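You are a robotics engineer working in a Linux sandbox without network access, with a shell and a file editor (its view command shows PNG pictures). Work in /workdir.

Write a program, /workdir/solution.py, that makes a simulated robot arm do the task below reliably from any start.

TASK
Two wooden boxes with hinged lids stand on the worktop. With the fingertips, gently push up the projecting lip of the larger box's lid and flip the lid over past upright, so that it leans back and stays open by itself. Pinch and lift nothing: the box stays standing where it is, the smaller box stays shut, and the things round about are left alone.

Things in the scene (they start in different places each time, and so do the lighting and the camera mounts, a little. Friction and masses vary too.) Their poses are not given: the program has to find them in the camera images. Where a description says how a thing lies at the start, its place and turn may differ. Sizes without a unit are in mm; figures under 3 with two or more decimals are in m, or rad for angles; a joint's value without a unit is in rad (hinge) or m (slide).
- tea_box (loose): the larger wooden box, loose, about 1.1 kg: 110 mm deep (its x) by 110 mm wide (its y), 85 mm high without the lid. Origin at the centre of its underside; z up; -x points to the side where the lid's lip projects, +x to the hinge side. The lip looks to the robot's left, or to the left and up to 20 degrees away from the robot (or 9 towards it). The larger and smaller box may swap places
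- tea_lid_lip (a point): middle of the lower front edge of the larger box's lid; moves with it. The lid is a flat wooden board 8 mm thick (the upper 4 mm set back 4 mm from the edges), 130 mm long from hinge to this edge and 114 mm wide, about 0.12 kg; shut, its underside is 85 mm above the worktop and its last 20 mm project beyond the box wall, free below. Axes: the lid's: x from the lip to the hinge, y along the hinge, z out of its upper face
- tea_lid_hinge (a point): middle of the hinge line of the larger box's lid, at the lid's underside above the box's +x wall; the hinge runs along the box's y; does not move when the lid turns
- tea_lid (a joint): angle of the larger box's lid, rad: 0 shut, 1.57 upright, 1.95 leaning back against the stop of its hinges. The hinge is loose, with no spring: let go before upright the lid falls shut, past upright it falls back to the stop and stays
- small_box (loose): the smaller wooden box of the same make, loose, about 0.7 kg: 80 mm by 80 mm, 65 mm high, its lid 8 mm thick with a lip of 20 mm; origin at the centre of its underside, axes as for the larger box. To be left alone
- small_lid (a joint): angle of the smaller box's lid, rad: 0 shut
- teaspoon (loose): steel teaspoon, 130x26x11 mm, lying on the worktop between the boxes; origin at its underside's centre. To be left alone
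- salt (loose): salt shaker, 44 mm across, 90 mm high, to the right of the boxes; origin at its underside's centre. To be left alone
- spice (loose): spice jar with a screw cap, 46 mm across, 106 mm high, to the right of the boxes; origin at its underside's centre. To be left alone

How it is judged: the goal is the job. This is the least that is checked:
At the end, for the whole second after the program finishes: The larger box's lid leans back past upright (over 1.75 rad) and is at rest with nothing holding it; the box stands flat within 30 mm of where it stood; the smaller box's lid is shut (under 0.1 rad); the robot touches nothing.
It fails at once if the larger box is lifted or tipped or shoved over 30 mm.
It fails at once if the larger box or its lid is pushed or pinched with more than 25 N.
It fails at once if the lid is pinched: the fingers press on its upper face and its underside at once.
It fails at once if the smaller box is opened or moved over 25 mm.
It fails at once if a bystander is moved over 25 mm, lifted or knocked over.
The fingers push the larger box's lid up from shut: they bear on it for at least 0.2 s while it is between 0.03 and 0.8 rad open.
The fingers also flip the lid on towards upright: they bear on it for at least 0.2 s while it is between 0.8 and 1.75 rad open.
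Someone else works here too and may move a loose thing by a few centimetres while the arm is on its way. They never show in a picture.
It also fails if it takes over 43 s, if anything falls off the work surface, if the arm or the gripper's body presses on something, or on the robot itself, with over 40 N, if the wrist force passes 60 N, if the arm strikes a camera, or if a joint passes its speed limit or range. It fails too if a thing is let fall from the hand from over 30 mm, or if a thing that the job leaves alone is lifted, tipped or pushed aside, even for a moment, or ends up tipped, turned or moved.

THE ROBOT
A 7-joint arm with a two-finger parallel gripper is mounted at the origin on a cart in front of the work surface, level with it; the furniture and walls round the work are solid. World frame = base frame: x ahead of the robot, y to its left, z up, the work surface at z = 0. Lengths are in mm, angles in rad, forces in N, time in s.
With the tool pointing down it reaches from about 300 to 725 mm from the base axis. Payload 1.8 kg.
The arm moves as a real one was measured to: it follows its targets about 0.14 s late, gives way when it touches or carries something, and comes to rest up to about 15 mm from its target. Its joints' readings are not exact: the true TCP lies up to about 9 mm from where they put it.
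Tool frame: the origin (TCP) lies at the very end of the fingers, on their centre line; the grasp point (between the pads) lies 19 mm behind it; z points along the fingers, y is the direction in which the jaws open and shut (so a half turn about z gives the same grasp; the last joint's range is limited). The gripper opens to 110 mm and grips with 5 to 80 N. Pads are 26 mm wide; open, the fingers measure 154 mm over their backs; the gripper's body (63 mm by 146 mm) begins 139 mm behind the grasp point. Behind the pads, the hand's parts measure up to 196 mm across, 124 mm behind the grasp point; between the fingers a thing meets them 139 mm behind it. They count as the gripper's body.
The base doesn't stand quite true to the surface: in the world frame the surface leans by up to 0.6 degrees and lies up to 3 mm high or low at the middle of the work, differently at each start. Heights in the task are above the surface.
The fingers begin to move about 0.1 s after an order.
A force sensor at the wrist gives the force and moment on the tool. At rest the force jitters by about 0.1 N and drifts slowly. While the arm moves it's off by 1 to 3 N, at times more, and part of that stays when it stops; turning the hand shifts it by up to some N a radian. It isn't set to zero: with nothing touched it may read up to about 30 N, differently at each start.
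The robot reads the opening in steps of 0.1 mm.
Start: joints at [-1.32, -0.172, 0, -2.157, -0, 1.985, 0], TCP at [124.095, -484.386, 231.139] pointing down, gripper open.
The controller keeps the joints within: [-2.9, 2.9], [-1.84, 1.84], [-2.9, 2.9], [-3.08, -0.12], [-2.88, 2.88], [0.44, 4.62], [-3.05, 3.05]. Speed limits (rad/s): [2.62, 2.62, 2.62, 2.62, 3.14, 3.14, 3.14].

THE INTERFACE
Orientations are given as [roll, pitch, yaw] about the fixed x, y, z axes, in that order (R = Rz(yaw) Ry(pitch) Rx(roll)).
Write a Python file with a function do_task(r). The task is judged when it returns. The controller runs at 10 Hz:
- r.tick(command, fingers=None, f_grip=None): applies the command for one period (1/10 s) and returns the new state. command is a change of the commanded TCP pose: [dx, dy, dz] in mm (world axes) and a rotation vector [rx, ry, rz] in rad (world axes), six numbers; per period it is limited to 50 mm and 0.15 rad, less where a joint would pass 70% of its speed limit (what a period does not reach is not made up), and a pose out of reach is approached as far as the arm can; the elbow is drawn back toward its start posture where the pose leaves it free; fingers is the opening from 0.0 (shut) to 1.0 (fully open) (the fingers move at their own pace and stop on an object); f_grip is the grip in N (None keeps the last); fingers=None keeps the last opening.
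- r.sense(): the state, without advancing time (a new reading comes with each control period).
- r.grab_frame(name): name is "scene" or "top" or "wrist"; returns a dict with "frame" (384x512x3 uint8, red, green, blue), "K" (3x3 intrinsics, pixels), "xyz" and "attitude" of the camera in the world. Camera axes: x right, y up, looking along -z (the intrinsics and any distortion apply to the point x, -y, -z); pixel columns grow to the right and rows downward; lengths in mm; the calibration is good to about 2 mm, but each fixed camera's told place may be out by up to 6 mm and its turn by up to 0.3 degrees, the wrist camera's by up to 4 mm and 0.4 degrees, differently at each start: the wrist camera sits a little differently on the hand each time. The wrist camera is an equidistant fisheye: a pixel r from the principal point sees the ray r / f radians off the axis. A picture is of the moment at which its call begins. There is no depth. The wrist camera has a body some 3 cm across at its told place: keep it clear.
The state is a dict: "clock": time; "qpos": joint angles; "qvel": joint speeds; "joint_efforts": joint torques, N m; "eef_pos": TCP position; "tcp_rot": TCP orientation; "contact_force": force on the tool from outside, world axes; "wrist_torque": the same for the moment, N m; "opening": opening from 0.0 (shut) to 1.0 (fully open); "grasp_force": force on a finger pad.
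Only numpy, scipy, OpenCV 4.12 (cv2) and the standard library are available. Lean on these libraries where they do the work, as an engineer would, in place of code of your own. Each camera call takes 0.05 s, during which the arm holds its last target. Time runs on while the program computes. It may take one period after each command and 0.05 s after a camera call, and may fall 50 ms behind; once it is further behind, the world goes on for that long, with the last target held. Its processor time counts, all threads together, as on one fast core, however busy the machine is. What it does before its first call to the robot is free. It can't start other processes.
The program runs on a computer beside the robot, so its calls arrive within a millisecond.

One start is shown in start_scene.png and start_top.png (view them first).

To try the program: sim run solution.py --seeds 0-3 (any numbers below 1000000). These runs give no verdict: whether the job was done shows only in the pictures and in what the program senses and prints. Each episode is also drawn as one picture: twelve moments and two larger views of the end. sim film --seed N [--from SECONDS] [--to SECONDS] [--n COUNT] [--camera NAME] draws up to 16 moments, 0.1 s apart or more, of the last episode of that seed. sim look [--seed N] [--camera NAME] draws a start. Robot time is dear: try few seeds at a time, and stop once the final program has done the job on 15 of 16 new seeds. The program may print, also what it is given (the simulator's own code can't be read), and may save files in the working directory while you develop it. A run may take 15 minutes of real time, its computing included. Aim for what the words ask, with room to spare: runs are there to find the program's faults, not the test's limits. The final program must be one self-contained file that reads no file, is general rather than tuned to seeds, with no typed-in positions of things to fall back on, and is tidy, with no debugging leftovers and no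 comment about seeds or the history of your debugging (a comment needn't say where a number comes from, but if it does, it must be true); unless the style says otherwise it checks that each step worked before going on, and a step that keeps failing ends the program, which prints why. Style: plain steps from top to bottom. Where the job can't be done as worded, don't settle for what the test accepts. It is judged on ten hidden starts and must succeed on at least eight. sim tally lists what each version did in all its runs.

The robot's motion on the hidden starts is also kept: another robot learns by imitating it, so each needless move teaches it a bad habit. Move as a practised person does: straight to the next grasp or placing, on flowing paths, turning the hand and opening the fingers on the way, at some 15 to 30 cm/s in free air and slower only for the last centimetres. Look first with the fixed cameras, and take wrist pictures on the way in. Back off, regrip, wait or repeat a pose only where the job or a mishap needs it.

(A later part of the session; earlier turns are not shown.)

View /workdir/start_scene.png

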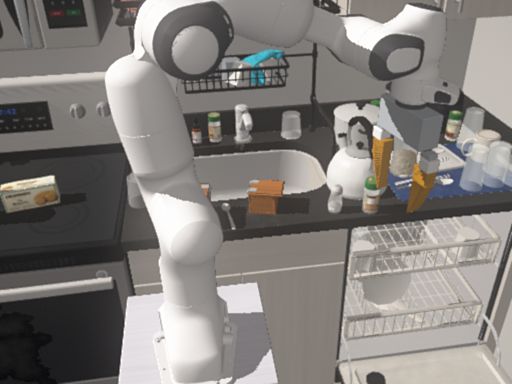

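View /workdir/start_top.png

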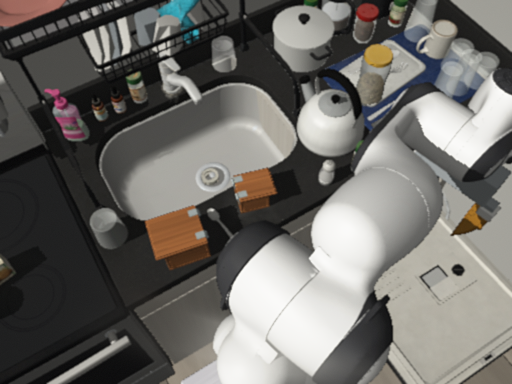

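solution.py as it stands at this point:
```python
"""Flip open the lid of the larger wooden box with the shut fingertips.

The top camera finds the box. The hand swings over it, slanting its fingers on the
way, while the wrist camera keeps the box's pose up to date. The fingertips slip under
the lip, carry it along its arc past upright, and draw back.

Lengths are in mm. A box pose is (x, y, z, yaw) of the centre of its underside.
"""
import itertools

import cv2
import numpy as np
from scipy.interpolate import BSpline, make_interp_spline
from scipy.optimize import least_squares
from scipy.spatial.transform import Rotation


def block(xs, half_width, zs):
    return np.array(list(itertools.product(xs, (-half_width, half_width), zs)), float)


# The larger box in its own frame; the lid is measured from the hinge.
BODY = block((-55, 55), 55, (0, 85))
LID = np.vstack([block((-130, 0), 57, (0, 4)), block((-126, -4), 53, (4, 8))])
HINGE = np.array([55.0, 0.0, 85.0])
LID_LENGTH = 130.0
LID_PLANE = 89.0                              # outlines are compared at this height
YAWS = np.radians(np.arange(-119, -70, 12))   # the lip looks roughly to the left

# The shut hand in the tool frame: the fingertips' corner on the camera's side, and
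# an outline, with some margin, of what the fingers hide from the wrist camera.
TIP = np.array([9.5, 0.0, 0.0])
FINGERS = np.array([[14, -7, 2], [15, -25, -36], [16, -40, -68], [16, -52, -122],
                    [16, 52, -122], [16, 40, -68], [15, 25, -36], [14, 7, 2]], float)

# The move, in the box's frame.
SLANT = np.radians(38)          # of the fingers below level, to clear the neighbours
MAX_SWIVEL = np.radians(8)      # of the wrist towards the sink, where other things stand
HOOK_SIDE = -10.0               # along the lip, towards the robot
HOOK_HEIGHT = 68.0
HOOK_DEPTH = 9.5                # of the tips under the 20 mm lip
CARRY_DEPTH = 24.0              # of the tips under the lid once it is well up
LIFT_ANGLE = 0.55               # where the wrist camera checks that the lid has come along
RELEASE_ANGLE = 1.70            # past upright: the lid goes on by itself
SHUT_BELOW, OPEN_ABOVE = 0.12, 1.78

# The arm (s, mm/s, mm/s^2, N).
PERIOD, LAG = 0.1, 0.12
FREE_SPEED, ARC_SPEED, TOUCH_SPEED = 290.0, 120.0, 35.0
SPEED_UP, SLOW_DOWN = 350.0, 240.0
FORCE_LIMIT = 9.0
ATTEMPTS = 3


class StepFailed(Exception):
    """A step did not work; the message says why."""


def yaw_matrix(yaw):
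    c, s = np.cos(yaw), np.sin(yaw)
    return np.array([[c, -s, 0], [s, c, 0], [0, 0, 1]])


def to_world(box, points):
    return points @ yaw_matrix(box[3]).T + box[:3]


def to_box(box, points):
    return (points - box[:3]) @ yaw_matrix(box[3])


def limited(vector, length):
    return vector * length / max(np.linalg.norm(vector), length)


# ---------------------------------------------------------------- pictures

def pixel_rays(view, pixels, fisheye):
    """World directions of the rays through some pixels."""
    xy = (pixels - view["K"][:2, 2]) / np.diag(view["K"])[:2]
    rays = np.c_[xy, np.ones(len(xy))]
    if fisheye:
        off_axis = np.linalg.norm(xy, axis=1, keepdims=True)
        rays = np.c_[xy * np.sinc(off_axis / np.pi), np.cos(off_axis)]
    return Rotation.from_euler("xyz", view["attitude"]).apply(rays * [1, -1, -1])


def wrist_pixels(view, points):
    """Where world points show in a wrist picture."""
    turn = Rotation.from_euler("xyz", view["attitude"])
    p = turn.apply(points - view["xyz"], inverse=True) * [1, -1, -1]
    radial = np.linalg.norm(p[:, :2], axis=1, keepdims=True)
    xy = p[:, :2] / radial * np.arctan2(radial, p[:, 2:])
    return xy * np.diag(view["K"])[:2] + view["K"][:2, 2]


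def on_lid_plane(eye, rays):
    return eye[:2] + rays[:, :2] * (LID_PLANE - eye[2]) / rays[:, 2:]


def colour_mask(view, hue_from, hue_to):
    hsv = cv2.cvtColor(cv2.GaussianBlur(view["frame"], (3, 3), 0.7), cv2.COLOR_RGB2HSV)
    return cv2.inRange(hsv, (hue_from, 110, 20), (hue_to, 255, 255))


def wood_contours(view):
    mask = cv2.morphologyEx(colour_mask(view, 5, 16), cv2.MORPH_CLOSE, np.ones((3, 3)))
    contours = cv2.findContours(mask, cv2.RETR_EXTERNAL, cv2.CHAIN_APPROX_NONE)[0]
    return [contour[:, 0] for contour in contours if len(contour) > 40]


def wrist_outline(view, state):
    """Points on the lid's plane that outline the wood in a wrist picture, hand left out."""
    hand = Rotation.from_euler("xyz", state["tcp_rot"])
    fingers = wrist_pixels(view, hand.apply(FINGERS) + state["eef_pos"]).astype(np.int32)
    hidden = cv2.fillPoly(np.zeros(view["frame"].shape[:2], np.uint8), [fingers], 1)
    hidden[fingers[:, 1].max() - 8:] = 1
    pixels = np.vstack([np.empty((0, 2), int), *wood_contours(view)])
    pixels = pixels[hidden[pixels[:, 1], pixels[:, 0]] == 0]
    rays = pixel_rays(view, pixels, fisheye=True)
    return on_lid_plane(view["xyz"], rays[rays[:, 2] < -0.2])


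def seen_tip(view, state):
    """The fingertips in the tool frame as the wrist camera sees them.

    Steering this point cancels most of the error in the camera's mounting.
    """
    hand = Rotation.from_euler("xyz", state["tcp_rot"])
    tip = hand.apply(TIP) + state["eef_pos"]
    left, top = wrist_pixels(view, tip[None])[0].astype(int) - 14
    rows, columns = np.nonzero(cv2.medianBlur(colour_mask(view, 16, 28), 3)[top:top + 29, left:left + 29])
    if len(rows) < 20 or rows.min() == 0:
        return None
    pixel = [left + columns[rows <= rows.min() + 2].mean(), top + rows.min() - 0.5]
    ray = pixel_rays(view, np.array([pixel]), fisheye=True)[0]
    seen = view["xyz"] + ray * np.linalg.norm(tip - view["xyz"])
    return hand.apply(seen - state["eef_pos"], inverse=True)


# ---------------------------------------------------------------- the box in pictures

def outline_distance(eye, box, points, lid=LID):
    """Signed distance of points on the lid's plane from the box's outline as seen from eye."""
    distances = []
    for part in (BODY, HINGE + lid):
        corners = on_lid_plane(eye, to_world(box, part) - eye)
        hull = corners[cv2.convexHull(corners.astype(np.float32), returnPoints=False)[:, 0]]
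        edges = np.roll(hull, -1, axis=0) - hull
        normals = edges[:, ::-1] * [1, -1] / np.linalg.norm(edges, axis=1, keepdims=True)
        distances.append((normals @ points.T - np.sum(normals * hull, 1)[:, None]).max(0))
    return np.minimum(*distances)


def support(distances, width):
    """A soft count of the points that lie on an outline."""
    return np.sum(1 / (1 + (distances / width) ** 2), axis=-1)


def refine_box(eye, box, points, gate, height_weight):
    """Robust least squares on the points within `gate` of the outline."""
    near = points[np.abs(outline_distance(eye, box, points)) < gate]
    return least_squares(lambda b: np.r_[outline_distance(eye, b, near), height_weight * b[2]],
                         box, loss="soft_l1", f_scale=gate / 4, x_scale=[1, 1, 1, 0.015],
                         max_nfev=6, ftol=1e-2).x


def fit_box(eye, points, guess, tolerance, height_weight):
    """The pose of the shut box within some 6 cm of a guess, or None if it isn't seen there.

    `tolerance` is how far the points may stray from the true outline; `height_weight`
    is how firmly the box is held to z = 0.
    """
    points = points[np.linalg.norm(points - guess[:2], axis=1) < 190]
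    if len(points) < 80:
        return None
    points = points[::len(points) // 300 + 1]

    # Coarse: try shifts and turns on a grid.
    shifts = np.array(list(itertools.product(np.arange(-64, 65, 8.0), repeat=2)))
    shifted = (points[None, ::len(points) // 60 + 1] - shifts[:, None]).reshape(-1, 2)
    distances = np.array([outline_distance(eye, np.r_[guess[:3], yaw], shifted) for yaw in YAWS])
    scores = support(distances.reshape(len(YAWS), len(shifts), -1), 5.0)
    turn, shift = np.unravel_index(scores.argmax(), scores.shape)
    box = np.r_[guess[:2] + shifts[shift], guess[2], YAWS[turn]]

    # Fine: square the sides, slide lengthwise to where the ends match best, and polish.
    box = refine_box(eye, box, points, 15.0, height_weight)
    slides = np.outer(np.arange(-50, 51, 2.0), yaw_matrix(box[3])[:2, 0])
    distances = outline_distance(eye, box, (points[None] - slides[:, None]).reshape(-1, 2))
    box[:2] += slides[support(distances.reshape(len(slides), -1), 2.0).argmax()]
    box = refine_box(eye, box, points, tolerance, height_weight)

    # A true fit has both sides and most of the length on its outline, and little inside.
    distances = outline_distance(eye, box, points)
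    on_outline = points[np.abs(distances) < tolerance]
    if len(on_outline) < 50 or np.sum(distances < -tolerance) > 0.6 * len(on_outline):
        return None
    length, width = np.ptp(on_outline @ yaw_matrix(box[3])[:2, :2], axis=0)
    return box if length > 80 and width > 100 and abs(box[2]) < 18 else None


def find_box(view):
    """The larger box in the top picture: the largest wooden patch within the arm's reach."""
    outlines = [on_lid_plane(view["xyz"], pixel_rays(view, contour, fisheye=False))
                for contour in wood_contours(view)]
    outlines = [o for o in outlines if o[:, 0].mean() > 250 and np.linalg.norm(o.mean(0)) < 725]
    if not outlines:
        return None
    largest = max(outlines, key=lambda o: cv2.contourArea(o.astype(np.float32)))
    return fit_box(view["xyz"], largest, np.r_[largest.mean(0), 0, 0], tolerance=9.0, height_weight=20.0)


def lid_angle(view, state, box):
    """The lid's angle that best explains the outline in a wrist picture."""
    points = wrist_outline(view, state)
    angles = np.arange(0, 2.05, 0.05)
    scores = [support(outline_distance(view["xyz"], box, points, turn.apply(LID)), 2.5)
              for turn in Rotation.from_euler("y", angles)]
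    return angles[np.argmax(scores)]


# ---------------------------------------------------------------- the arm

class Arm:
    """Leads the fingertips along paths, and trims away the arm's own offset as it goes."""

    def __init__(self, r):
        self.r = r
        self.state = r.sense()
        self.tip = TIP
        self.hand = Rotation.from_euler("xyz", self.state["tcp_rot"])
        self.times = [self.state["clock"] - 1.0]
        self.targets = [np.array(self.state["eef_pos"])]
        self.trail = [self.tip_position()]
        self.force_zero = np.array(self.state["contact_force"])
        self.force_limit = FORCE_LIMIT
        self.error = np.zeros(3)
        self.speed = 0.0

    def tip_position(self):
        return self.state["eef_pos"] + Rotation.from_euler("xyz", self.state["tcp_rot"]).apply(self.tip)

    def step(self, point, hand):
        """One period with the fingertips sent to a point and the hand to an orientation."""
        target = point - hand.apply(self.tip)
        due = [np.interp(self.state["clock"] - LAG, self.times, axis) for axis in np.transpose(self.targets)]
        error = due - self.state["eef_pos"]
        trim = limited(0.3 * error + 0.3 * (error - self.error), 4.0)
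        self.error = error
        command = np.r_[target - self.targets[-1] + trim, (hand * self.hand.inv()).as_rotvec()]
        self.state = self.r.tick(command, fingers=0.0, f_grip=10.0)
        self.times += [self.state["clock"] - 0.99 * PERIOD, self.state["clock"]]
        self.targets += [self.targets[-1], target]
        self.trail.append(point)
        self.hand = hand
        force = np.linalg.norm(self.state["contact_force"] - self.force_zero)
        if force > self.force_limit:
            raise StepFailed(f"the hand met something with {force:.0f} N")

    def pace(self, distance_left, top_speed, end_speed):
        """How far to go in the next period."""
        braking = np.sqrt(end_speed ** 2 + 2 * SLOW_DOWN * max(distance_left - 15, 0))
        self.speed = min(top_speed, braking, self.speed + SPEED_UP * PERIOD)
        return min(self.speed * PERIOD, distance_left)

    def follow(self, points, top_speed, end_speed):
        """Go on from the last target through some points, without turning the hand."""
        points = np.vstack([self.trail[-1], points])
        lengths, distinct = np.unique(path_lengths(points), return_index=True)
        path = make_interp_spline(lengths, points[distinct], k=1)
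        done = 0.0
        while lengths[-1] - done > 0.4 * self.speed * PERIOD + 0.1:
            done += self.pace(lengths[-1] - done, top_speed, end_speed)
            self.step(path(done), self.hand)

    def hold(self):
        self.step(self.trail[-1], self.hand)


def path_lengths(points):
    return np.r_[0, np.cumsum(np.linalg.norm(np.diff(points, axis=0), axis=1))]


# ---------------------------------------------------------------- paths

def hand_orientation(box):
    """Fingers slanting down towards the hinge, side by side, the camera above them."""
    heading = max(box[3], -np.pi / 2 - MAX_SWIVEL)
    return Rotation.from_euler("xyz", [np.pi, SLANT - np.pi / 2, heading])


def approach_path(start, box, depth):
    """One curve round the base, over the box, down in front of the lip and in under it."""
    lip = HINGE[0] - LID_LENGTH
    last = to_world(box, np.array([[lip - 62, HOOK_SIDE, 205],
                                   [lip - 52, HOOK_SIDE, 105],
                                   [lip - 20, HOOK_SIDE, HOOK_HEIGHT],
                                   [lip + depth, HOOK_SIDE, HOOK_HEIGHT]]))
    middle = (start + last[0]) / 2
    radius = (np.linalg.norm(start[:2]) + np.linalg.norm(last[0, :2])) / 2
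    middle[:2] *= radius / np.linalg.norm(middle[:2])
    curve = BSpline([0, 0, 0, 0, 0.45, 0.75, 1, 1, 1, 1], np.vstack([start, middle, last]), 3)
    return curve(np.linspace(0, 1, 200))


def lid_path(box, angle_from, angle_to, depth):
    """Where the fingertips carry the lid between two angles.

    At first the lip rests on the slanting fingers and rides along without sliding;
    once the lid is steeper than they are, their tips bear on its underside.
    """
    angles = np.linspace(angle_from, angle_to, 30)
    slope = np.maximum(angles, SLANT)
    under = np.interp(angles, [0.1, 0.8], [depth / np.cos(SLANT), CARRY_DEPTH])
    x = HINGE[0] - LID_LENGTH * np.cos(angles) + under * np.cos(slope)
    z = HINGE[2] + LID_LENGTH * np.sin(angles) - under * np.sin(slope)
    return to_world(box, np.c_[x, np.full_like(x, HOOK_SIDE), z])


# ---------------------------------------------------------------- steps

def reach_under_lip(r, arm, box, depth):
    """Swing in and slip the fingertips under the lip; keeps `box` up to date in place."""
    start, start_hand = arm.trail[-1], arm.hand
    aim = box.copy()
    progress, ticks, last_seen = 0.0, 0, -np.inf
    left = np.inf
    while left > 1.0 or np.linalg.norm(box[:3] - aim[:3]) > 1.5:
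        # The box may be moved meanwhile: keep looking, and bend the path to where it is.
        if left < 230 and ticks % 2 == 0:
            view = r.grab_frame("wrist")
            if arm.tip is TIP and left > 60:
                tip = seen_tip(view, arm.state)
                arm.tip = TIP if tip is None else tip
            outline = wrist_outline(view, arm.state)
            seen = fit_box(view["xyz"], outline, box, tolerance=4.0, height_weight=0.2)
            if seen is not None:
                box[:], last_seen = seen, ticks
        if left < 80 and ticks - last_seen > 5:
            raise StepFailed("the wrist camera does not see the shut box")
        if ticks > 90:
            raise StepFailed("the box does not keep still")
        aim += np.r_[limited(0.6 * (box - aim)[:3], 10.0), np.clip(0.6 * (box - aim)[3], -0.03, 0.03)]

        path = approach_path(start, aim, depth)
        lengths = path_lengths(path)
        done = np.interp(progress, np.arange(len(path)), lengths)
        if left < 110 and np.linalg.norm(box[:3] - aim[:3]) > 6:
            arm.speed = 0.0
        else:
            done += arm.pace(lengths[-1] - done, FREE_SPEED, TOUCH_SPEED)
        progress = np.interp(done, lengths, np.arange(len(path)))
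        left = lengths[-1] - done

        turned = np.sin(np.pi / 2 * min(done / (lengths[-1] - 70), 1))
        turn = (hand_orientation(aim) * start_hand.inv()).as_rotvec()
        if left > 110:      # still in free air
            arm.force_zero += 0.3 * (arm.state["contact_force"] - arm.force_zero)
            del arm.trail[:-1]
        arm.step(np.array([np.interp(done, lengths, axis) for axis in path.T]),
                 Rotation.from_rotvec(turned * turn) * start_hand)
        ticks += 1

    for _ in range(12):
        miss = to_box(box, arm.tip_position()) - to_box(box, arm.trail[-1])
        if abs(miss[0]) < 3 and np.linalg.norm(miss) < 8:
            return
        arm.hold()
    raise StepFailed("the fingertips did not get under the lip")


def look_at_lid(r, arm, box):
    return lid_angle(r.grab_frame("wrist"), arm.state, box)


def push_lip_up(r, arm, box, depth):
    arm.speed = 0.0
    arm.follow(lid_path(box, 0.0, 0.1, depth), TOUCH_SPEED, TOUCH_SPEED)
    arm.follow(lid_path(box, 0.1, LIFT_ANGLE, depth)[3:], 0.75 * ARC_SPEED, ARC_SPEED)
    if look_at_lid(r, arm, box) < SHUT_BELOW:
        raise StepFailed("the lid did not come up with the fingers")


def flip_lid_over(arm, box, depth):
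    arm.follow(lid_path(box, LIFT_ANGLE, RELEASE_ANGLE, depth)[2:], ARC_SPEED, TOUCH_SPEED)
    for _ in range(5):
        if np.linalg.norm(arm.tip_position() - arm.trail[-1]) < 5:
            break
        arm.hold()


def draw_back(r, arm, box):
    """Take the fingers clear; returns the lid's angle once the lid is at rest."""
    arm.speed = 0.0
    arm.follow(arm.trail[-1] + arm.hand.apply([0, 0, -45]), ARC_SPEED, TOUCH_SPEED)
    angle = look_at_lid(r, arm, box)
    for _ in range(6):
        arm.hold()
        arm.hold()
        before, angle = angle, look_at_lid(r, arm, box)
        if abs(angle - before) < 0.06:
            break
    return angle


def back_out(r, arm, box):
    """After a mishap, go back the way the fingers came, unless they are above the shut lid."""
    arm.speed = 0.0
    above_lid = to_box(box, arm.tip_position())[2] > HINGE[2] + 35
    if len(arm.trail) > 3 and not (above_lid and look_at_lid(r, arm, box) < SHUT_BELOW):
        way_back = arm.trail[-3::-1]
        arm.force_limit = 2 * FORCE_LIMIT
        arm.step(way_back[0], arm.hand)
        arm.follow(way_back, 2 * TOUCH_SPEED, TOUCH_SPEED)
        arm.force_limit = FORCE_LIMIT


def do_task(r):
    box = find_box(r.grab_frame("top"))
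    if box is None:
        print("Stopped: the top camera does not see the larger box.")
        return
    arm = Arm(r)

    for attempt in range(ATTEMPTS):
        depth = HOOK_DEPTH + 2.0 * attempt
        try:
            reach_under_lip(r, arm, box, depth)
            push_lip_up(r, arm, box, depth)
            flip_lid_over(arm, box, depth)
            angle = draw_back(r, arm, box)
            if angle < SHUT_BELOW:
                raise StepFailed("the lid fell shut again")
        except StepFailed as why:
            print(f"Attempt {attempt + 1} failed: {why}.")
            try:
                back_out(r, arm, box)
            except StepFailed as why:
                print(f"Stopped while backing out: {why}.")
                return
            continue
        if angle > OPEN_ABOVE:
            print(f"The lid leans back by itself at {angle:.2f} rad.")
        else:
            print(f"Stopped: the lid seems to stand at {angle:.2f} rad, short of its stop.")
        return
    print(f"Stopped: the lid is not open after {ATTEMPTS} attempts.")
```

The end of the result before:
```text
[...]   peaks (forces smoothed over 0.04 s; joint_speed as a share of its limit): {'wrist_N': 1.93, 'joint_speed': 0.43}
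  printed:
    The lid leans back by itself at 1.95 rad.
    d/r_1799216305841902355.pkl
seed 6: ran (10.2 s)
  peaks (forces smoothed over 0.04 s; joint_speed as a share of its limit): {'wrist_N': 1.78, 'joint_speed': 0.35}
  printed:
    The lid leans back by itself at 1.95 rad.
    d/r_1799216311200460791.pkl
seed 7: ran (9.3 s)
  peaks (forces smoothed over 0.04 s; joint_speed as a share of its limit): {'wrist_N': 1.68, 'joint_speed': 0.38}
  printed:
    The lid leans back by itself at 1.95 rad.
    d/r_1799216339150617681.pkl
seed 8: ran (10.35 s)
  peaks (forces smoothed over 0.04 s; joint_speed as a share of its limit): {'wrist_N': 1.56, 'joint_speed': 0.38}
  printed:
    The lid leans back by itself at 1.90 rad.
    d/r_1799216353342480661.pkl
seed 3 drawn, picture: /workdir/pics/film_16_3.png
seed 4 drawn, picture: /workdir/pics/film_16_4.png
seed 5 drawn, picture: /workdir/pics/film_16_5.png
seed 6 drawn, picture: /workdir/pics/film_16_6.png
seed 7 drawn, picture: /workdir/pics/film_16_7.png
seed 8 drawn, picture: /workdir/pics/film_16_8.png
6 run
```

```bash
cd /workdir; cat > sm.py <<'E'
import pickle,glob,sys
from solution import *
np.set_printoptions(precision=1,suppress=True,linewidth=220)
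rows=[]
for f in sorted(glob.glob('d/r_*')):
    D=pickle.load(open(f,'rb'))
    fits=D['fits']; B=[b for i,b in fits if b is not None][-1]
    P=np.array([to_box(B,s['eef_pos']+Rotation.from_euler('xyz',s['tcp_rot']).apply(D['tip'])) for c,_,s in D['log']])
    k=fits[-1][0]; w=[i for i in range(k,len(P)) if 72<P[i,2]<92]
    Q=np.array([s['qpos'] for _,_,s in D['log']])
    print(f[-10:],'tip',D['tip'],'B',B[:3],'%.0f'%np.degrees(B[3]),'x in lift',P[w,0],'zmin %.0f'%P[:,2].min(),'xmax %.0f'%P[k:,0].max(),'q',Q.min(0),Q.max(0))
    print('    ',' '.join('%d:%s'%(i,None if b is None else to_box(B,b[:3]).round().astype(int)) for i,b in fits))
    fr=[x for x in D['frames'][1:]]; j=[n for n,(i,_) in enumerate(fr) if i==k][0]
    def crop(v): return v['frame'][60:330,130:430,::-1]
    t0=D['frames'][0][1]['frame'][90:360,80:380,::-1];t1=D['end']['frame'][90:360,80:380,::-1]
    rows.append(np.hstack([t0,t1,crop(fr[2][1]),crop(fr[j][1]),crop(fr[j+1][1]),crop(fr[-1][1])]))
cv2.imwrite('m.png',np.vstack(rows))
E
python3 sm.py
```

View /workdir/m.png

```text
902355.pkl tip [15.   2.3  1.6] B [ 460.4 -255.3   -2.1] -78 x in lift [-62.7 -61.9 -63.  -65.2 -67. ] zmin 68 xmax 67 q [-1.6 -1.   0.  -3.  -0.6  2.   0. ] [-0.9 -0.2  1.8 -2.2  0.1  2.8  1.8]
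     -1:[-5 -9  2] 17:[-1  2  1] 19:[0 1 1] 21:[0 1 0] 23:[0 0 0] 25:[0 0 0] 27:[0 0 0] 29:[0 0 0]
585136.pkl tip [11.4  1.4  0.5] B [ 466.9 -337.6   -4.2] -89 x in lift [-61.4 -59.9 -59.5 -60. ] zmin 69 xmax 67 q [-2.  -0.8  0.  -2.8 -0.5  2.  -0. ] [-1.2 -0.2  1.8 -2.2  0.   2.8  1.9]
     -1:[ 4 -5  4] 15:[-1  2  2] 17:[-1  1  2] 19:[0 1 0] 21:[0 1 0] 23:[0 1 0] 25:[0 0 0] 27:[0 0 0] 29:[0 0 0]
460791.pkl tip [10.8  2.6  0.2] B [464.   47.2   1. ] -83 x in lift [-64.8 -65.6 -66.2 -66.4 -66.2] zmin 67 xmax 67 q [-1.3 -1.   0.  -2.8 -0.2  1.8  0. ] [-0.9 -0.2  2.  -1.9  0.1  2.3  2. ]
     -1:[ 2  1 -1] 27:None 29:[ 3  1 -2] 31:[ 0  1 -1] 33:[0 0 0] 35:[0 0 0] 37:[0 0 0] 39:[0 0 0]
702275.pkl tip [13.5  0.9  1.2] B [464.8  47.   -2.1] -107 x in lift [-64.4 -65.8 -67.1 -67.6 -67.4 -67. ] zmin 68 xmax 68 q [-1.7 -1.2  0.  -2.7 -0.2  1.6 -0. ] [-1.  -0.2  2.  -1.5  0.3  2.3  2. ]
     -1:[ -2 -10   2] 27:None 29:[ 0  0 -3] 31:[ 2  1 -3] 33:[ 0  0 -1] 35:[0 0 0] 37:[0 0 0] 39:[0 0 0] 41:[0 0 0]
617681.pkl tip [11.4  0.5  0.6] B [ 474.3 -200.7   -1. ] -85 x in lift [-60.1 -59.5 -60.4 -62.9] zmin 68 xmax 65 q [-1.5 -0.9  0.  -2.8 -0.5  2.  -0. ] [-1.  -0.2  1.8 -2.2  0.   2.5  1.9]
     -1:[-2 -3  1] 19:[ 1  2 -3] 21:[ 0  1 -1] 23:[ 1  0 -2] 25:[ 0  0 -1] 27:[0 0 0] 29:[0 0 0] 31:[0 0 0]
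480661.pkl tip [10.7  0.2  0.4] B [454.4  99.8  -3.5] -87 x in lift [-64.4 -65.7 -66.5 -66.7 -66.6 -66.2] zmin 67 xmax 67 q [-1.4 -1.1  0.  -2.8 -0.   1.6 -0. ] [-0.9 -0.2  2.  -1.7  0.2  2.3  2. ]
     -1:[ 3 -3  4] 27:None 29:None 31:[-1  0  0] 33:[ 0  0 -1] 35:[-1  0  0] 37:[0 0 0] 39:[0 0 0] 41:[0 0 0]
```

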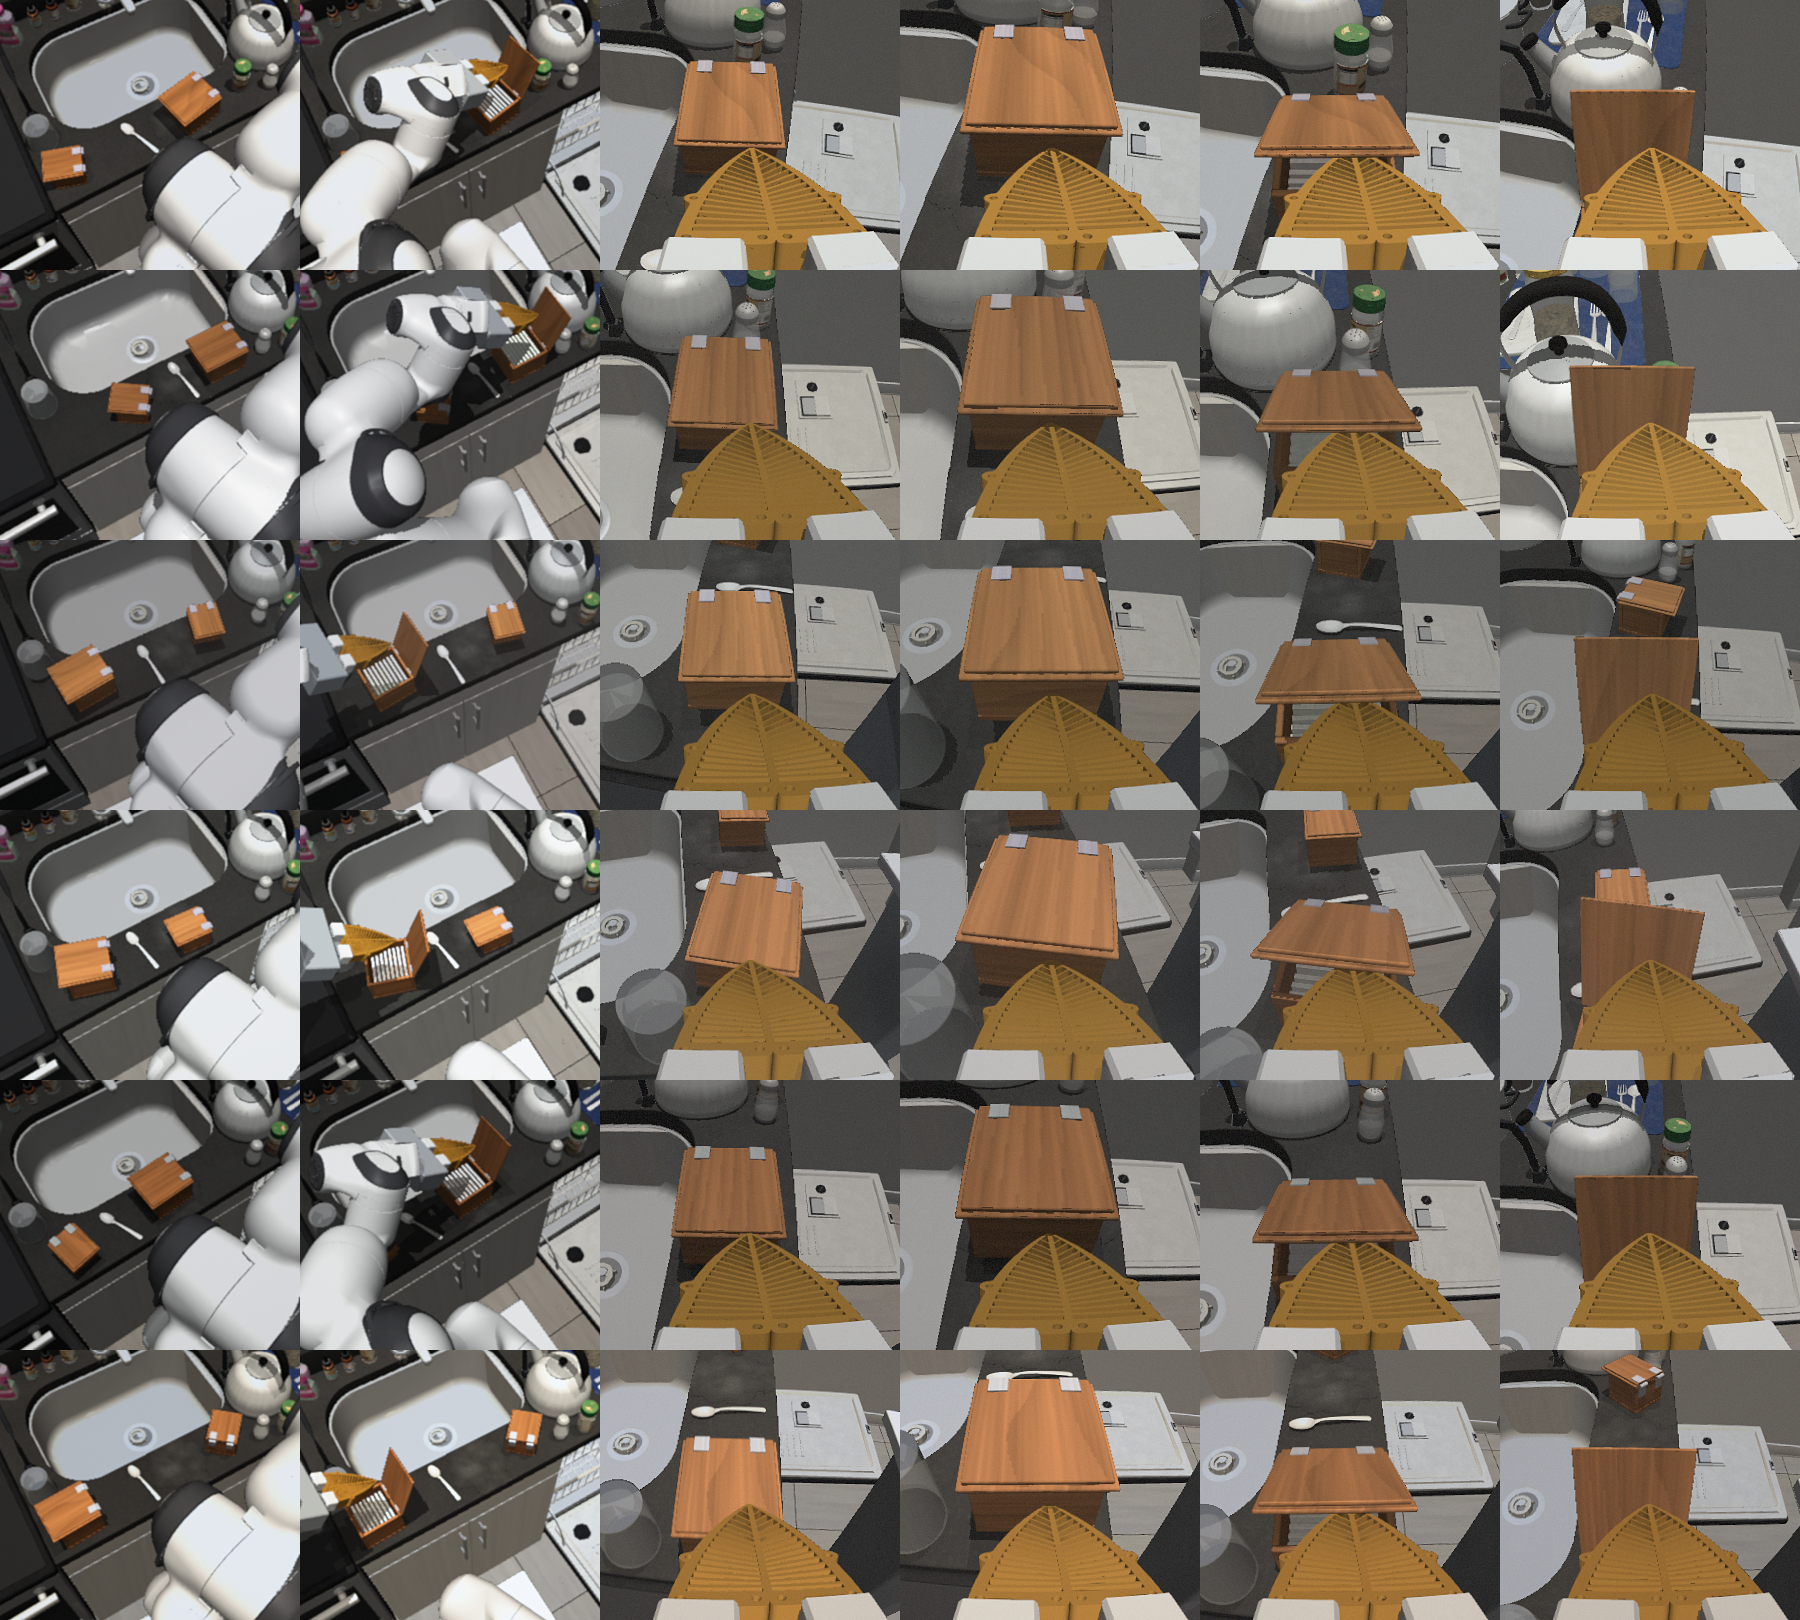

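```bash
cd /workdir; python3 - <<'E'
import pickle,glob,numpy as np,cv2
np.set_printoptions(precision=2,suppress=True,linewidth=220)
for f in ('902355','617681'):
    D=pickle.load(open(glob.glob('d/r_*%s.pkl'%f)[0],'rb'))
    for i,(c,_,s) in list(enumerate(D['log']))[8::4]: print(i,s['eef_pos'],s['qpos'])
ims=[]
for f in sorted(glob.glob('old/r_*')+glob.glob('d/r_*')):
    D=pickle.load(open(f,'rb'))
    if D['log']: ims.append(cv2.resize(cv2.addWeighted(D['frames'][0][1]['frame'],.5,D['end']['frame'],.5,0)[110:310,80:390,::-1],None,fx=2,fy=2,interpolation=cv2.INTER_CUBIC))
cv2.imwrite('m.png',np.vstack([np.hstack(ims[i*3:i*3+3]) for i in range(3)]))
E
```

View /workdir/m.png

```text
8 [ 223.92 -406.74  225.89] [-1.21 -0.54  0.18 -2.59  0.01  2.32  0.27]
12 [ 292.64 -310.95  206.23] [-1.06 -0.86  0.5  -2.92  0.04  2.55  0.66]
16 [ 353.11 -228.1   195.38] [-0.95 -0.99  0.94 -2.96  0.09  2.57  1.1 ]
20 [ 411.97 -126.98  160.41] [-0.98 -1.    1.38 -2.79  0.12  2.49  1.48]
24 [ 428.53 -146.69   77.82] [-1.29 -0.97  1.72 -2.75  0.09  2.69  1.68]
28 [ 435.93 -169.81   56.66] [-1.43 -0.96  1.8  -2.73  0.01  2.79  1.73]
32 [ 438.1  -181.24   55.  ] [-1.48 -0.94  1.8  -2.73 -0.05  2.83  1.77]
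36 [ 440.98 -185.03   61.07] [-1.48 -0.92  1.77 -2.73 -0.12  2.83  1.79]
40 [ 442.3  -180.27   78.57] [-1.43 -0.88  1.69 -2.74 -0.17  2.79  1.8 ]
44 [ 439.73 -193.62  108.73] [-1.36 -0.85  1.56 -2.76 -0.25  2.77  1.8 ]
48 [ 440.25 -213.4   133.93] [-1.35 -0.81  1.44 -2.77 -0.33  2.76  1.78]
52 [ 443.17 -245.38  164.21] [-1.36 -0.78  1.33 -2.75 -0.41  2.76  1.72]
56 [ 457.61 -294.74  179.76] [-1.53 -0.74  1.32 -2.68 -0.51  2.82  1.69]
60 [ 463.8  -308.46  176.59] [-1.61 -0.71  1.35 -2.65 -0.55  2.84  1.69]
64 [ 466.49 -311.84  180.3 ] [-1.61 -0.71  1.34 -2.64 -0.56  2.84  1.69]
68 [ 467.07 -283.2   205.51] [-1.43 -0.7   1.23 -2.65 -0.56  2.74  1.69]
72 [ 454.28 -280.    202.87] [-1.37 -0.69  1.18 -2.69 -0.56  2.73  1.69]
8 [ 226.76 -408.63  226.77] [-1.21 -0.49  0.19 -2.54  0.    2.28  0.32]
12 [ 298.52 -317.73  209.87] [-1.09 -0.76  0.5  -2.81 -0.    2.47  0.74]
16 [ 362.72 -235.5   199.95] [-1.02 -0.85  0.88 -2.83 -0.02  2.48  1.2 ]
20 [ 420.26 -124.92  189.47] [-1.03 -0.85  1.27 -2.64 -0.07  2.31  1.62]
24 [453.8  -72.14 117.3 ] [-1.28 -0.84  1.67 -2.48 -0.08  2.31  1.86]
28 [459.96 -98.98  63.98] [-1.47 -0.84  1.83 -2.49 -0.09  2.45  1.9 ]
32 [ 458.7  -120.98   58.8 ] [-1.51 -0.84  1.83 -2.51 -0.12  2.5   1.91]
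36 [ 459.58 -130.59   59.76] [-1.53 -0.84  1.83 -2.51 -0.14  2.52  1.91]
40 [ 464.18 -133.53   74.27] [-1.51 -0.83  1.8  -2.51 -0.16  2.51  1.91]
44 [ 461.7  -131.35   95.49] [-1.44 -0.81  1.72 -2.53 -0.2   2.48  1.91]
48 [ 459.66 -150.25  127.41] [-1.38 -0.77  1.6  -2.55 -0.26  2.46  1.9 ]
52 [ 460.76 -177.14  155.33] [-1.36 -0.74  1.5  -2.56 -0.33  2.46  1.87]
56 [ 461.57 -215.1   178.77] [-1.39 -0.7   1.4  -2.56 -0.41  2.48  1.83]
60 [ 462.22 -256.04  178.24] [-1.49 -0.67  1.4  -2.56 -0.49  2.55  1.82]
64 [ 471.52 -258.57  181.47] [-1.51 -0.65  1.41 -2.54 -0.51  2.55  1.82]
68 [ 471.2  -240.51  202.  ] [-1.4  -0.64  1.34 -2.53 -0.51  2.47  1.82]
72 [ 468.73 -226.14  209.4 ] [-1.33 -0.63  1.29 -2.53 -0.51  2.43  1.82]
```

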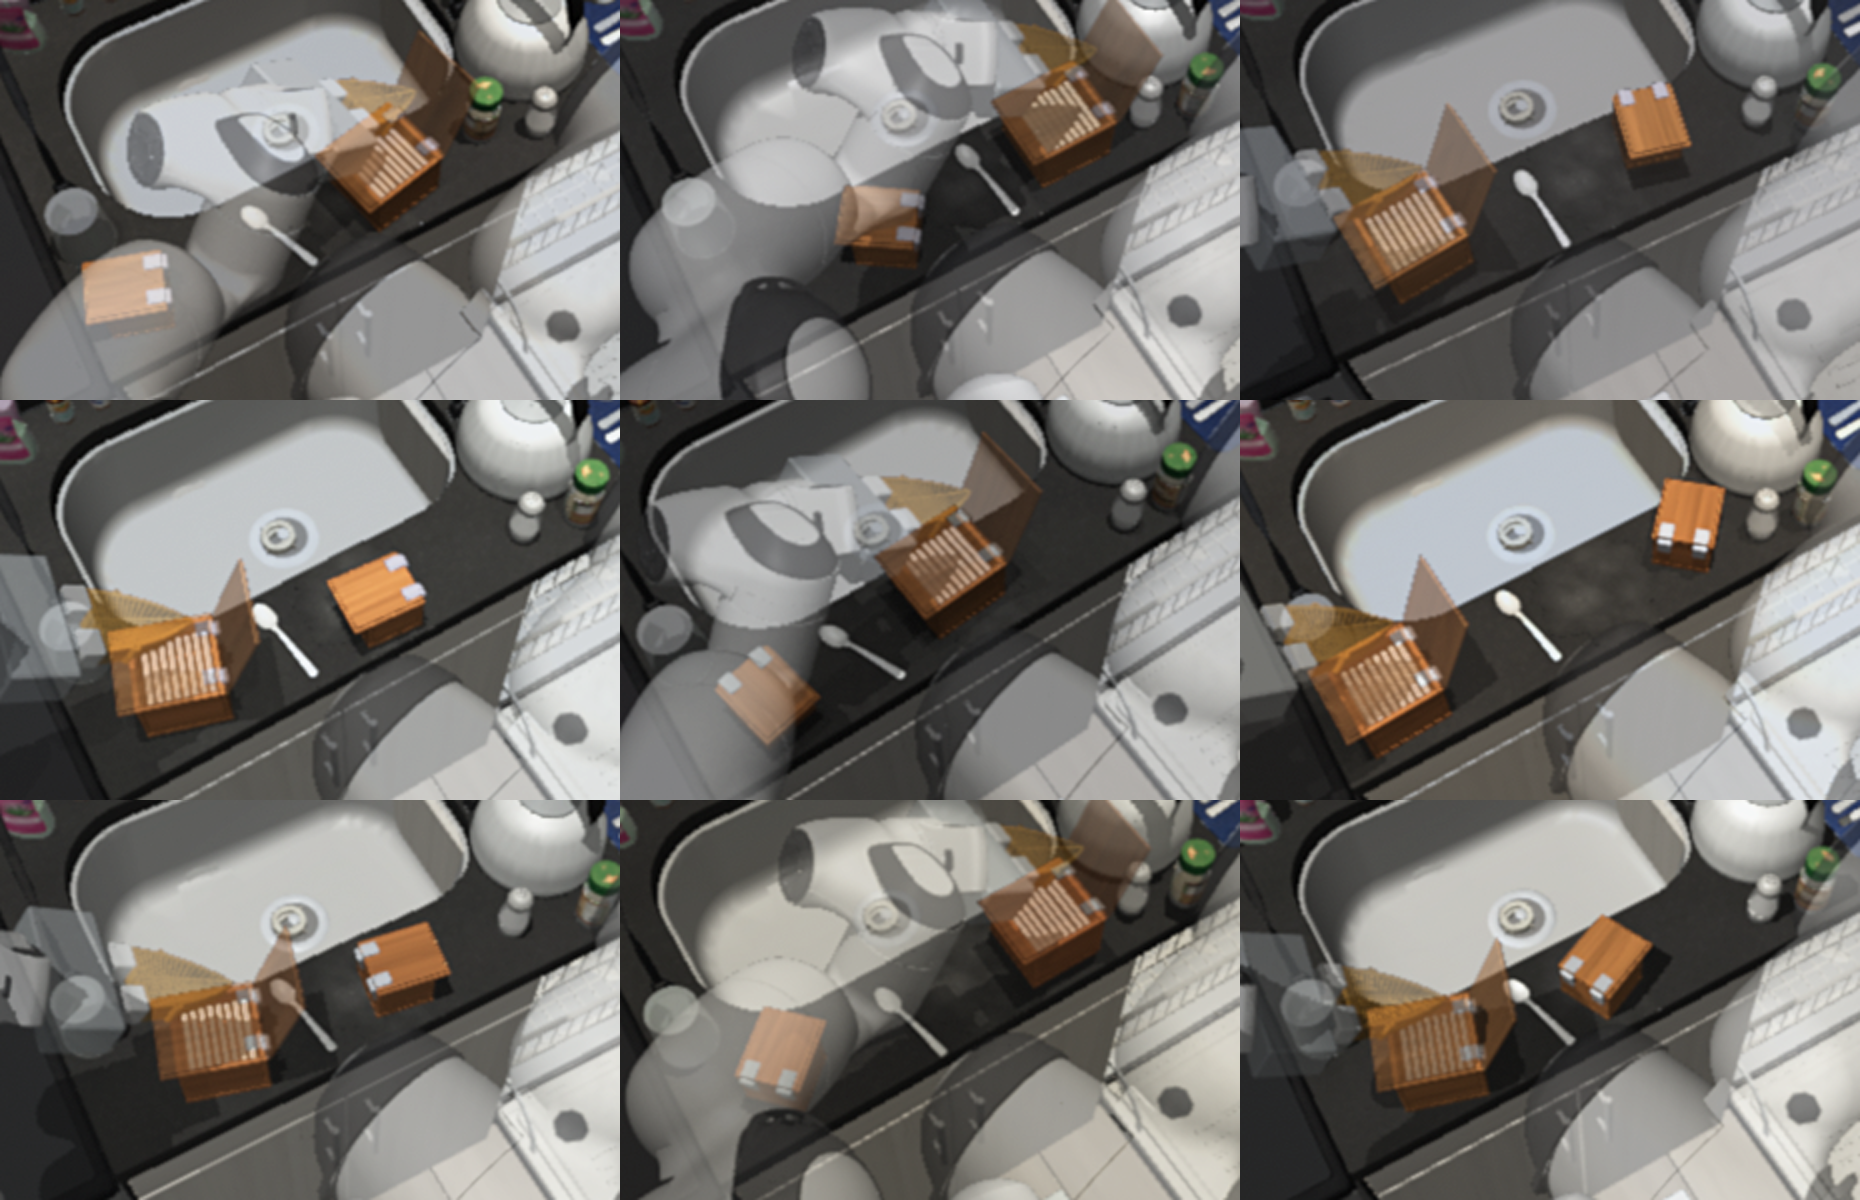

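```bash
cd /workdir; python3 - <<'E'
s=open('solution.py').read()
def R(a,b):
    global s
    assert a in s,a
    s=s.replace(a,b)
R("TIP = np.array([9.5","TIP = np.array([11.5")
R('''[[14, -7, 2], [15, -25, -36], [16, -40, -68], [16, -52, -122],
                    [16, 52, -122], [16, 40, -68], [15, 25, -36], [14, 7, 2]]''','''[[17, -7, 2], [17, -25, -36], [17, -40, -68], [17, -52, -122],
                    [17, 52, -122], [17, 40, -68], [17, 25, -36], [17, 7, 2]]''')
R('''MAX_SWIVEL = np.radians(8)      # of the wrist towards the sink, where other things stand
''','''HEADINGS = np.radians([-98, -92])   # keep the wrist off the sink's side and the robot's base
''')
R("heading = max(box[3], -np.pi / 2 - MAX_SWIVEL)\n    return Rotation.from_euler(\"xyz\", [np.pi, SLANT - np.pi / 2, heading])","return Rotation.from_euler(\"xyz\", [np.pi, SLANT - np.pi / 2, np.clip(box[3], *HEADINGS)])")
R("HOOK_DEPTH = 9.5 ","HOOK_DEPTH = 9.0 ")
R("SHUT_BELOW, OPEN_ABOVE = 0.12, 1.78","FALLS_SHUT_BELOW, OPEN_ABOVE = 1.4, 1.78")
R("length > 80","length > 55")
R("both sides and most of the length on its outline","both sides and an end on its outline")
a=s.index("def reach_under_lip"); b=s.index("def flip_lid_over")
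s=s[:a]+'''def look_for_box(r, arm, guess):
    """The box's pose from a wrist picture, or None. The first such picture also fixes the tip."""
    view = r.grab_frame("wrist")
    if arm.tip is TIP:
        arm.tip = seen_tip(view, arm.state)
    outline = wrist_outline(view, arm.state)
    return fit_box(view["xyz"], outline, guess, tolerance=4.0, height_weight=0.2)


def look_at_lid(r, arm, box):
    return lid_angle(r.grab_frame("wrist"), arm.state, box)


def lid_rides_on_fingers(r, arm, box):
    x, _, z = to_box(box, arm.tip_position()) - HINGE
    return abs(look_at_lid(r, arm, box) - np.arctan2(z, -x)) < 0.25


def reach_under_lip(r, arm, box, depth):
    """Swing in and slip the fingertips under the lip; keeps `box` up to date in place."""
    start, start_hand = arm.trail[-1], arm.hand
    aim = box.copy()
    progress, left, last_seen = 0.0, np.inf, -np.inf
    for tick in range(90):
        # The box may be moved meanwhile: keep looking, and bend the path to where it is.
        if left < 220 and tick % 2 == 0:
            seen = look_for_box(r, arm, box)
            if seen is not None:
                box[:], last_seen = seen, tick
        if left < 80 and tick - last_seen > 5:
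            raise StepFailed("the wrist camera does not see the shut box")
        aim += np.r_[limited(0.6 * (box - aim)[:3], 10.0), np.clip(0.6 * (box - aim)[3], -0.03, 0.03)]
        off_aim = np.linalg.norm((box - aim)[:3])

        # Go on along the path, but don't come down beside the lip before the aim is right.
        path = approach_path(start, aim, depth)
        lengths = path_lengths(path)
        done = np.interp(progress, np.arange(len(path)), lengths)
        speed = FREE_SPEED
        if off_aim > 5:
            speed = np.clip((left - 85) / (0.15 + off_aim / 100), 0, FREE_SPEED)
        done += arm.pace(lengths[-1] - done, speed, TOUCH_SPEED)
        progress = np.interp(done, lengths, np.arange(len(path)))
        left = lengths[-1] - done

        if left > 110:      # in free air: the force's zero, and the point to back out to
            arm.force_zero += 0.3 * (arm.state["contact_force"] - arm.force_zero)
            del arm.trail[:-1]
        share = np.sin(np.pi / 2 * min(done / (lengths[-1] - 60), 1)) ** 2
        turn = (hand_orientation(aim) * start_hand.inv()).as_rotvec()
        arm.step(np.array([np.interp(done, lengths, axis) for axis in path.T]),
                 Rotation.from_rotvec(share * turn) * start_hand)

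        miss = to_box(box, arm.tip_position()) - to_box(box, path[-1])
        if left < 1 and off_aim < 1.5 and abs(miss[0]) < 3.5 and np.linalg.norm(miss) < 9:
            return
    raise StepFailed("the fingertips did not get under the lip")


def push_lip_up(r, arm, box, depth):
    arm.follow(lid_path(box, 0.0, 0.1, depth), TOUCH_SPEED, TOUCH_SPEED)
    arm.follow(lid_path(box, 0.1, LIFT_ANGLE, depth)[3:], 0.75 * ARC_SPEED, ARC_SPEED)
    if not lid_rides_on_fingers(r, arm, box):
        raise StepFailed("the lid did not come up with the fingers")


'''+s[b:]
R('''    """The fingertips in the tool frame as the wrist camera sees them.
''','''    """The fingertips in the tool frame as the wrist camera sees them; TIP if it doesn't.
''')
R('''rows.min() == 0:
        return None''','''rows.min() == 0:
        return TIP.copy()''')
R('''    if len(arm.trail) > 3 and not (above_lid and look_at_lid(r, arm, box) < SHUT_BELOW):''','''    if len(arm.trail) > 3 and (not above_lid or lid_rides_on_fingers(r, arm, box)):''')
R("if angle < SHUT_BELOW:","if angle < FALLS_SHUT_BELOW:")
open('solution.py','w').write(s)
E
mv d/r_* old/
# A: box seems 40 mm further from the hand and 20 mm aside until the 3rd wrist picture
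cat > injA.txt <<'E'
_g=_R.grab_frame;_n=[0]
def _gf(s,n):
    f=_g(s,n);_n[0]+=1
    if _n[0]<=3: f=dict(f,xyz=f['xyz']+[-20,-40,0])
    return f
_R.grab_frame=_gf
_st=seen_tip
def seen_tip(v,s): return _st(dict(v,xyz=v['xyz']-[-20,-40,0]),s)
_wo=wrist_outline
def wrist_outline(v,s): return _wo(v,dict(s,eef_pos=s['eef_pos']+([-20,-40,0] if _n[0]<=3 else [0,0,0])))
E
# B: first attempt misses the lip; second trips the force guard mid-lift
cat > injB.txt <<'E'
_a=[0]
_ru=reach_under_lip;_pu=push_lip_up
def reach_under_lip(r,arm,box,d):
    _a[0]+=1;_ru(r,arm,box,-10 if _a[0]==1 else d)
def push_lip_up(r,arm,box,d):
    _pu(r,arm,box,-10 if _a[0]==1 else d)
    if _a[0]==2: raise StepFailed('injected')
E
cat solution.py wrap.txt injA.txt > devA.py; cat solution.py wrap.txt injB.txt > devB.py
sim run devA.py --seeds 4-5; sim run devB.py --seeds 9; python3 sm.py
```

```text
seed 4: ran (10.55 s)
  peaks (forces smoothed over 0.04 s; joint_speed as a share of its limit): {'wrist_N': 1.88, 'joint_speed': 0.66}
  printed:
    The lid leans back by itself at 1.90 rad.
    d/r_1799216539021780985.pkl
seed 5: ran (9.8 s)
  peaks (forces smoothed over 0.04 s; joint_speed as a share of its limit): {'wrist_N': 2.24, 'joint_speed': 0.51}
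  printed:
    The lid leans back by itself at 1.95 rad.
    d/r_1799216535553181958.pkl
seed 4 drawn, picture: /workdir/pics/film_18_4.png
seed 5 drawn, picture: /workdir/pics/film_18_5.png
2 run
seed 9: ran (20.2 s)
  peaks (forces smoothed over 0.04 s; joint_speed as a share of its limit): {'wrist_N': 3.09, 'joint_speed': 0.56}
  printed:
    Attempt 1 failed: the lid did not come up with the fingers.
    Attempt 2 failed: injected.
    The lid leans back by itself at 1.90 rad.
    d/r_1799216640108431098.pkl
seed 9 drawn, picture: /workdir/pics/film_19_9.png
1 run
181958.pkl tip [15.2  2.2  1. ] B [ 459.3 -255.7   -2.1] -78 x in lift [-62.3 -60.5 -60.2 -61.1] zmin 67 xmax 67 q [-1.8 -0.8  0.  -2.8 -0.5  2.   0. ] [-1.  -0.2  1.8 -2.2  0.   2.5  2. ]
     -1:[ 30 -36   2] 15:[ 38 -23  -5] 17:[ 34 -26   1] 19:[0 1 0] 21:[1 1 0] 23:[0 1 0] 25:[0 1 0] 27:[0 0 0] 29:[-1  0  0] 31:[-1  0  0] 33:[0 0 0] 35:[0 0 0]
780985.pkl tip [13.7  1.   0.6] B [465.   47.1  -2.1] -107 x in lift [-63.8 -65.3 -66.9 -68.1 -68.3 -67.9] zmin 65 xmax 68 q [-1.6 -1.1  0.  -2.6 -0.2  1.6 -0. ] [-0.9 -0.2  2.  -1.5  0.3  2.2  2.1]
     -1:[ 42 -18   2] 25:None 27:[43 -7 -4] 29:[-1  0 -2] 31:[ 1  0 -2] 33:[ 1  0 -1] 35:[ 1  0 -1] 37:[0 0 0] 39:[0 0 0] 41:[0 0 0] 43:[0 0 0]
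431098.pkl tip [12.4  2.2  0.1] B [ 464.7 -299.8   -2.1] -96 x in lift [-59.5 -59.5 -59.5] zmin 65 xmax 66 q [-1.9 -0.8  0.  -2.6 -0.4  2.  -0. ] [-1.1 -0.2  1.9 -2.2  0.   2.6  2. ]
     -1:[-4  1  2] 17:[-2  1  2] 19:[0 1 0] 21:[ 2  1 -2] 23:[ 1  0 -1] 25:[0 0 0] 27:[0 0 0] 29:[0 0 0] 52:[ 1  1 -1] 54:[ 1  1 -2] 56:[ 2  0 -3] 58:[ 1  0 -2] 60:[ 0  0 -1] 62:[1 0 0] 64:[ 1  0 -1] 66:[0 0 0] 118:[ 1  1 -1] 120:[ 2  1 -2] 122:[ 1  1 -2] 124:[ 1  0 -1] 126:[ 2  0 -1] 128:[ 2  0 -1] 130:[ 2  0 -1] 132:[0 0 0]
```

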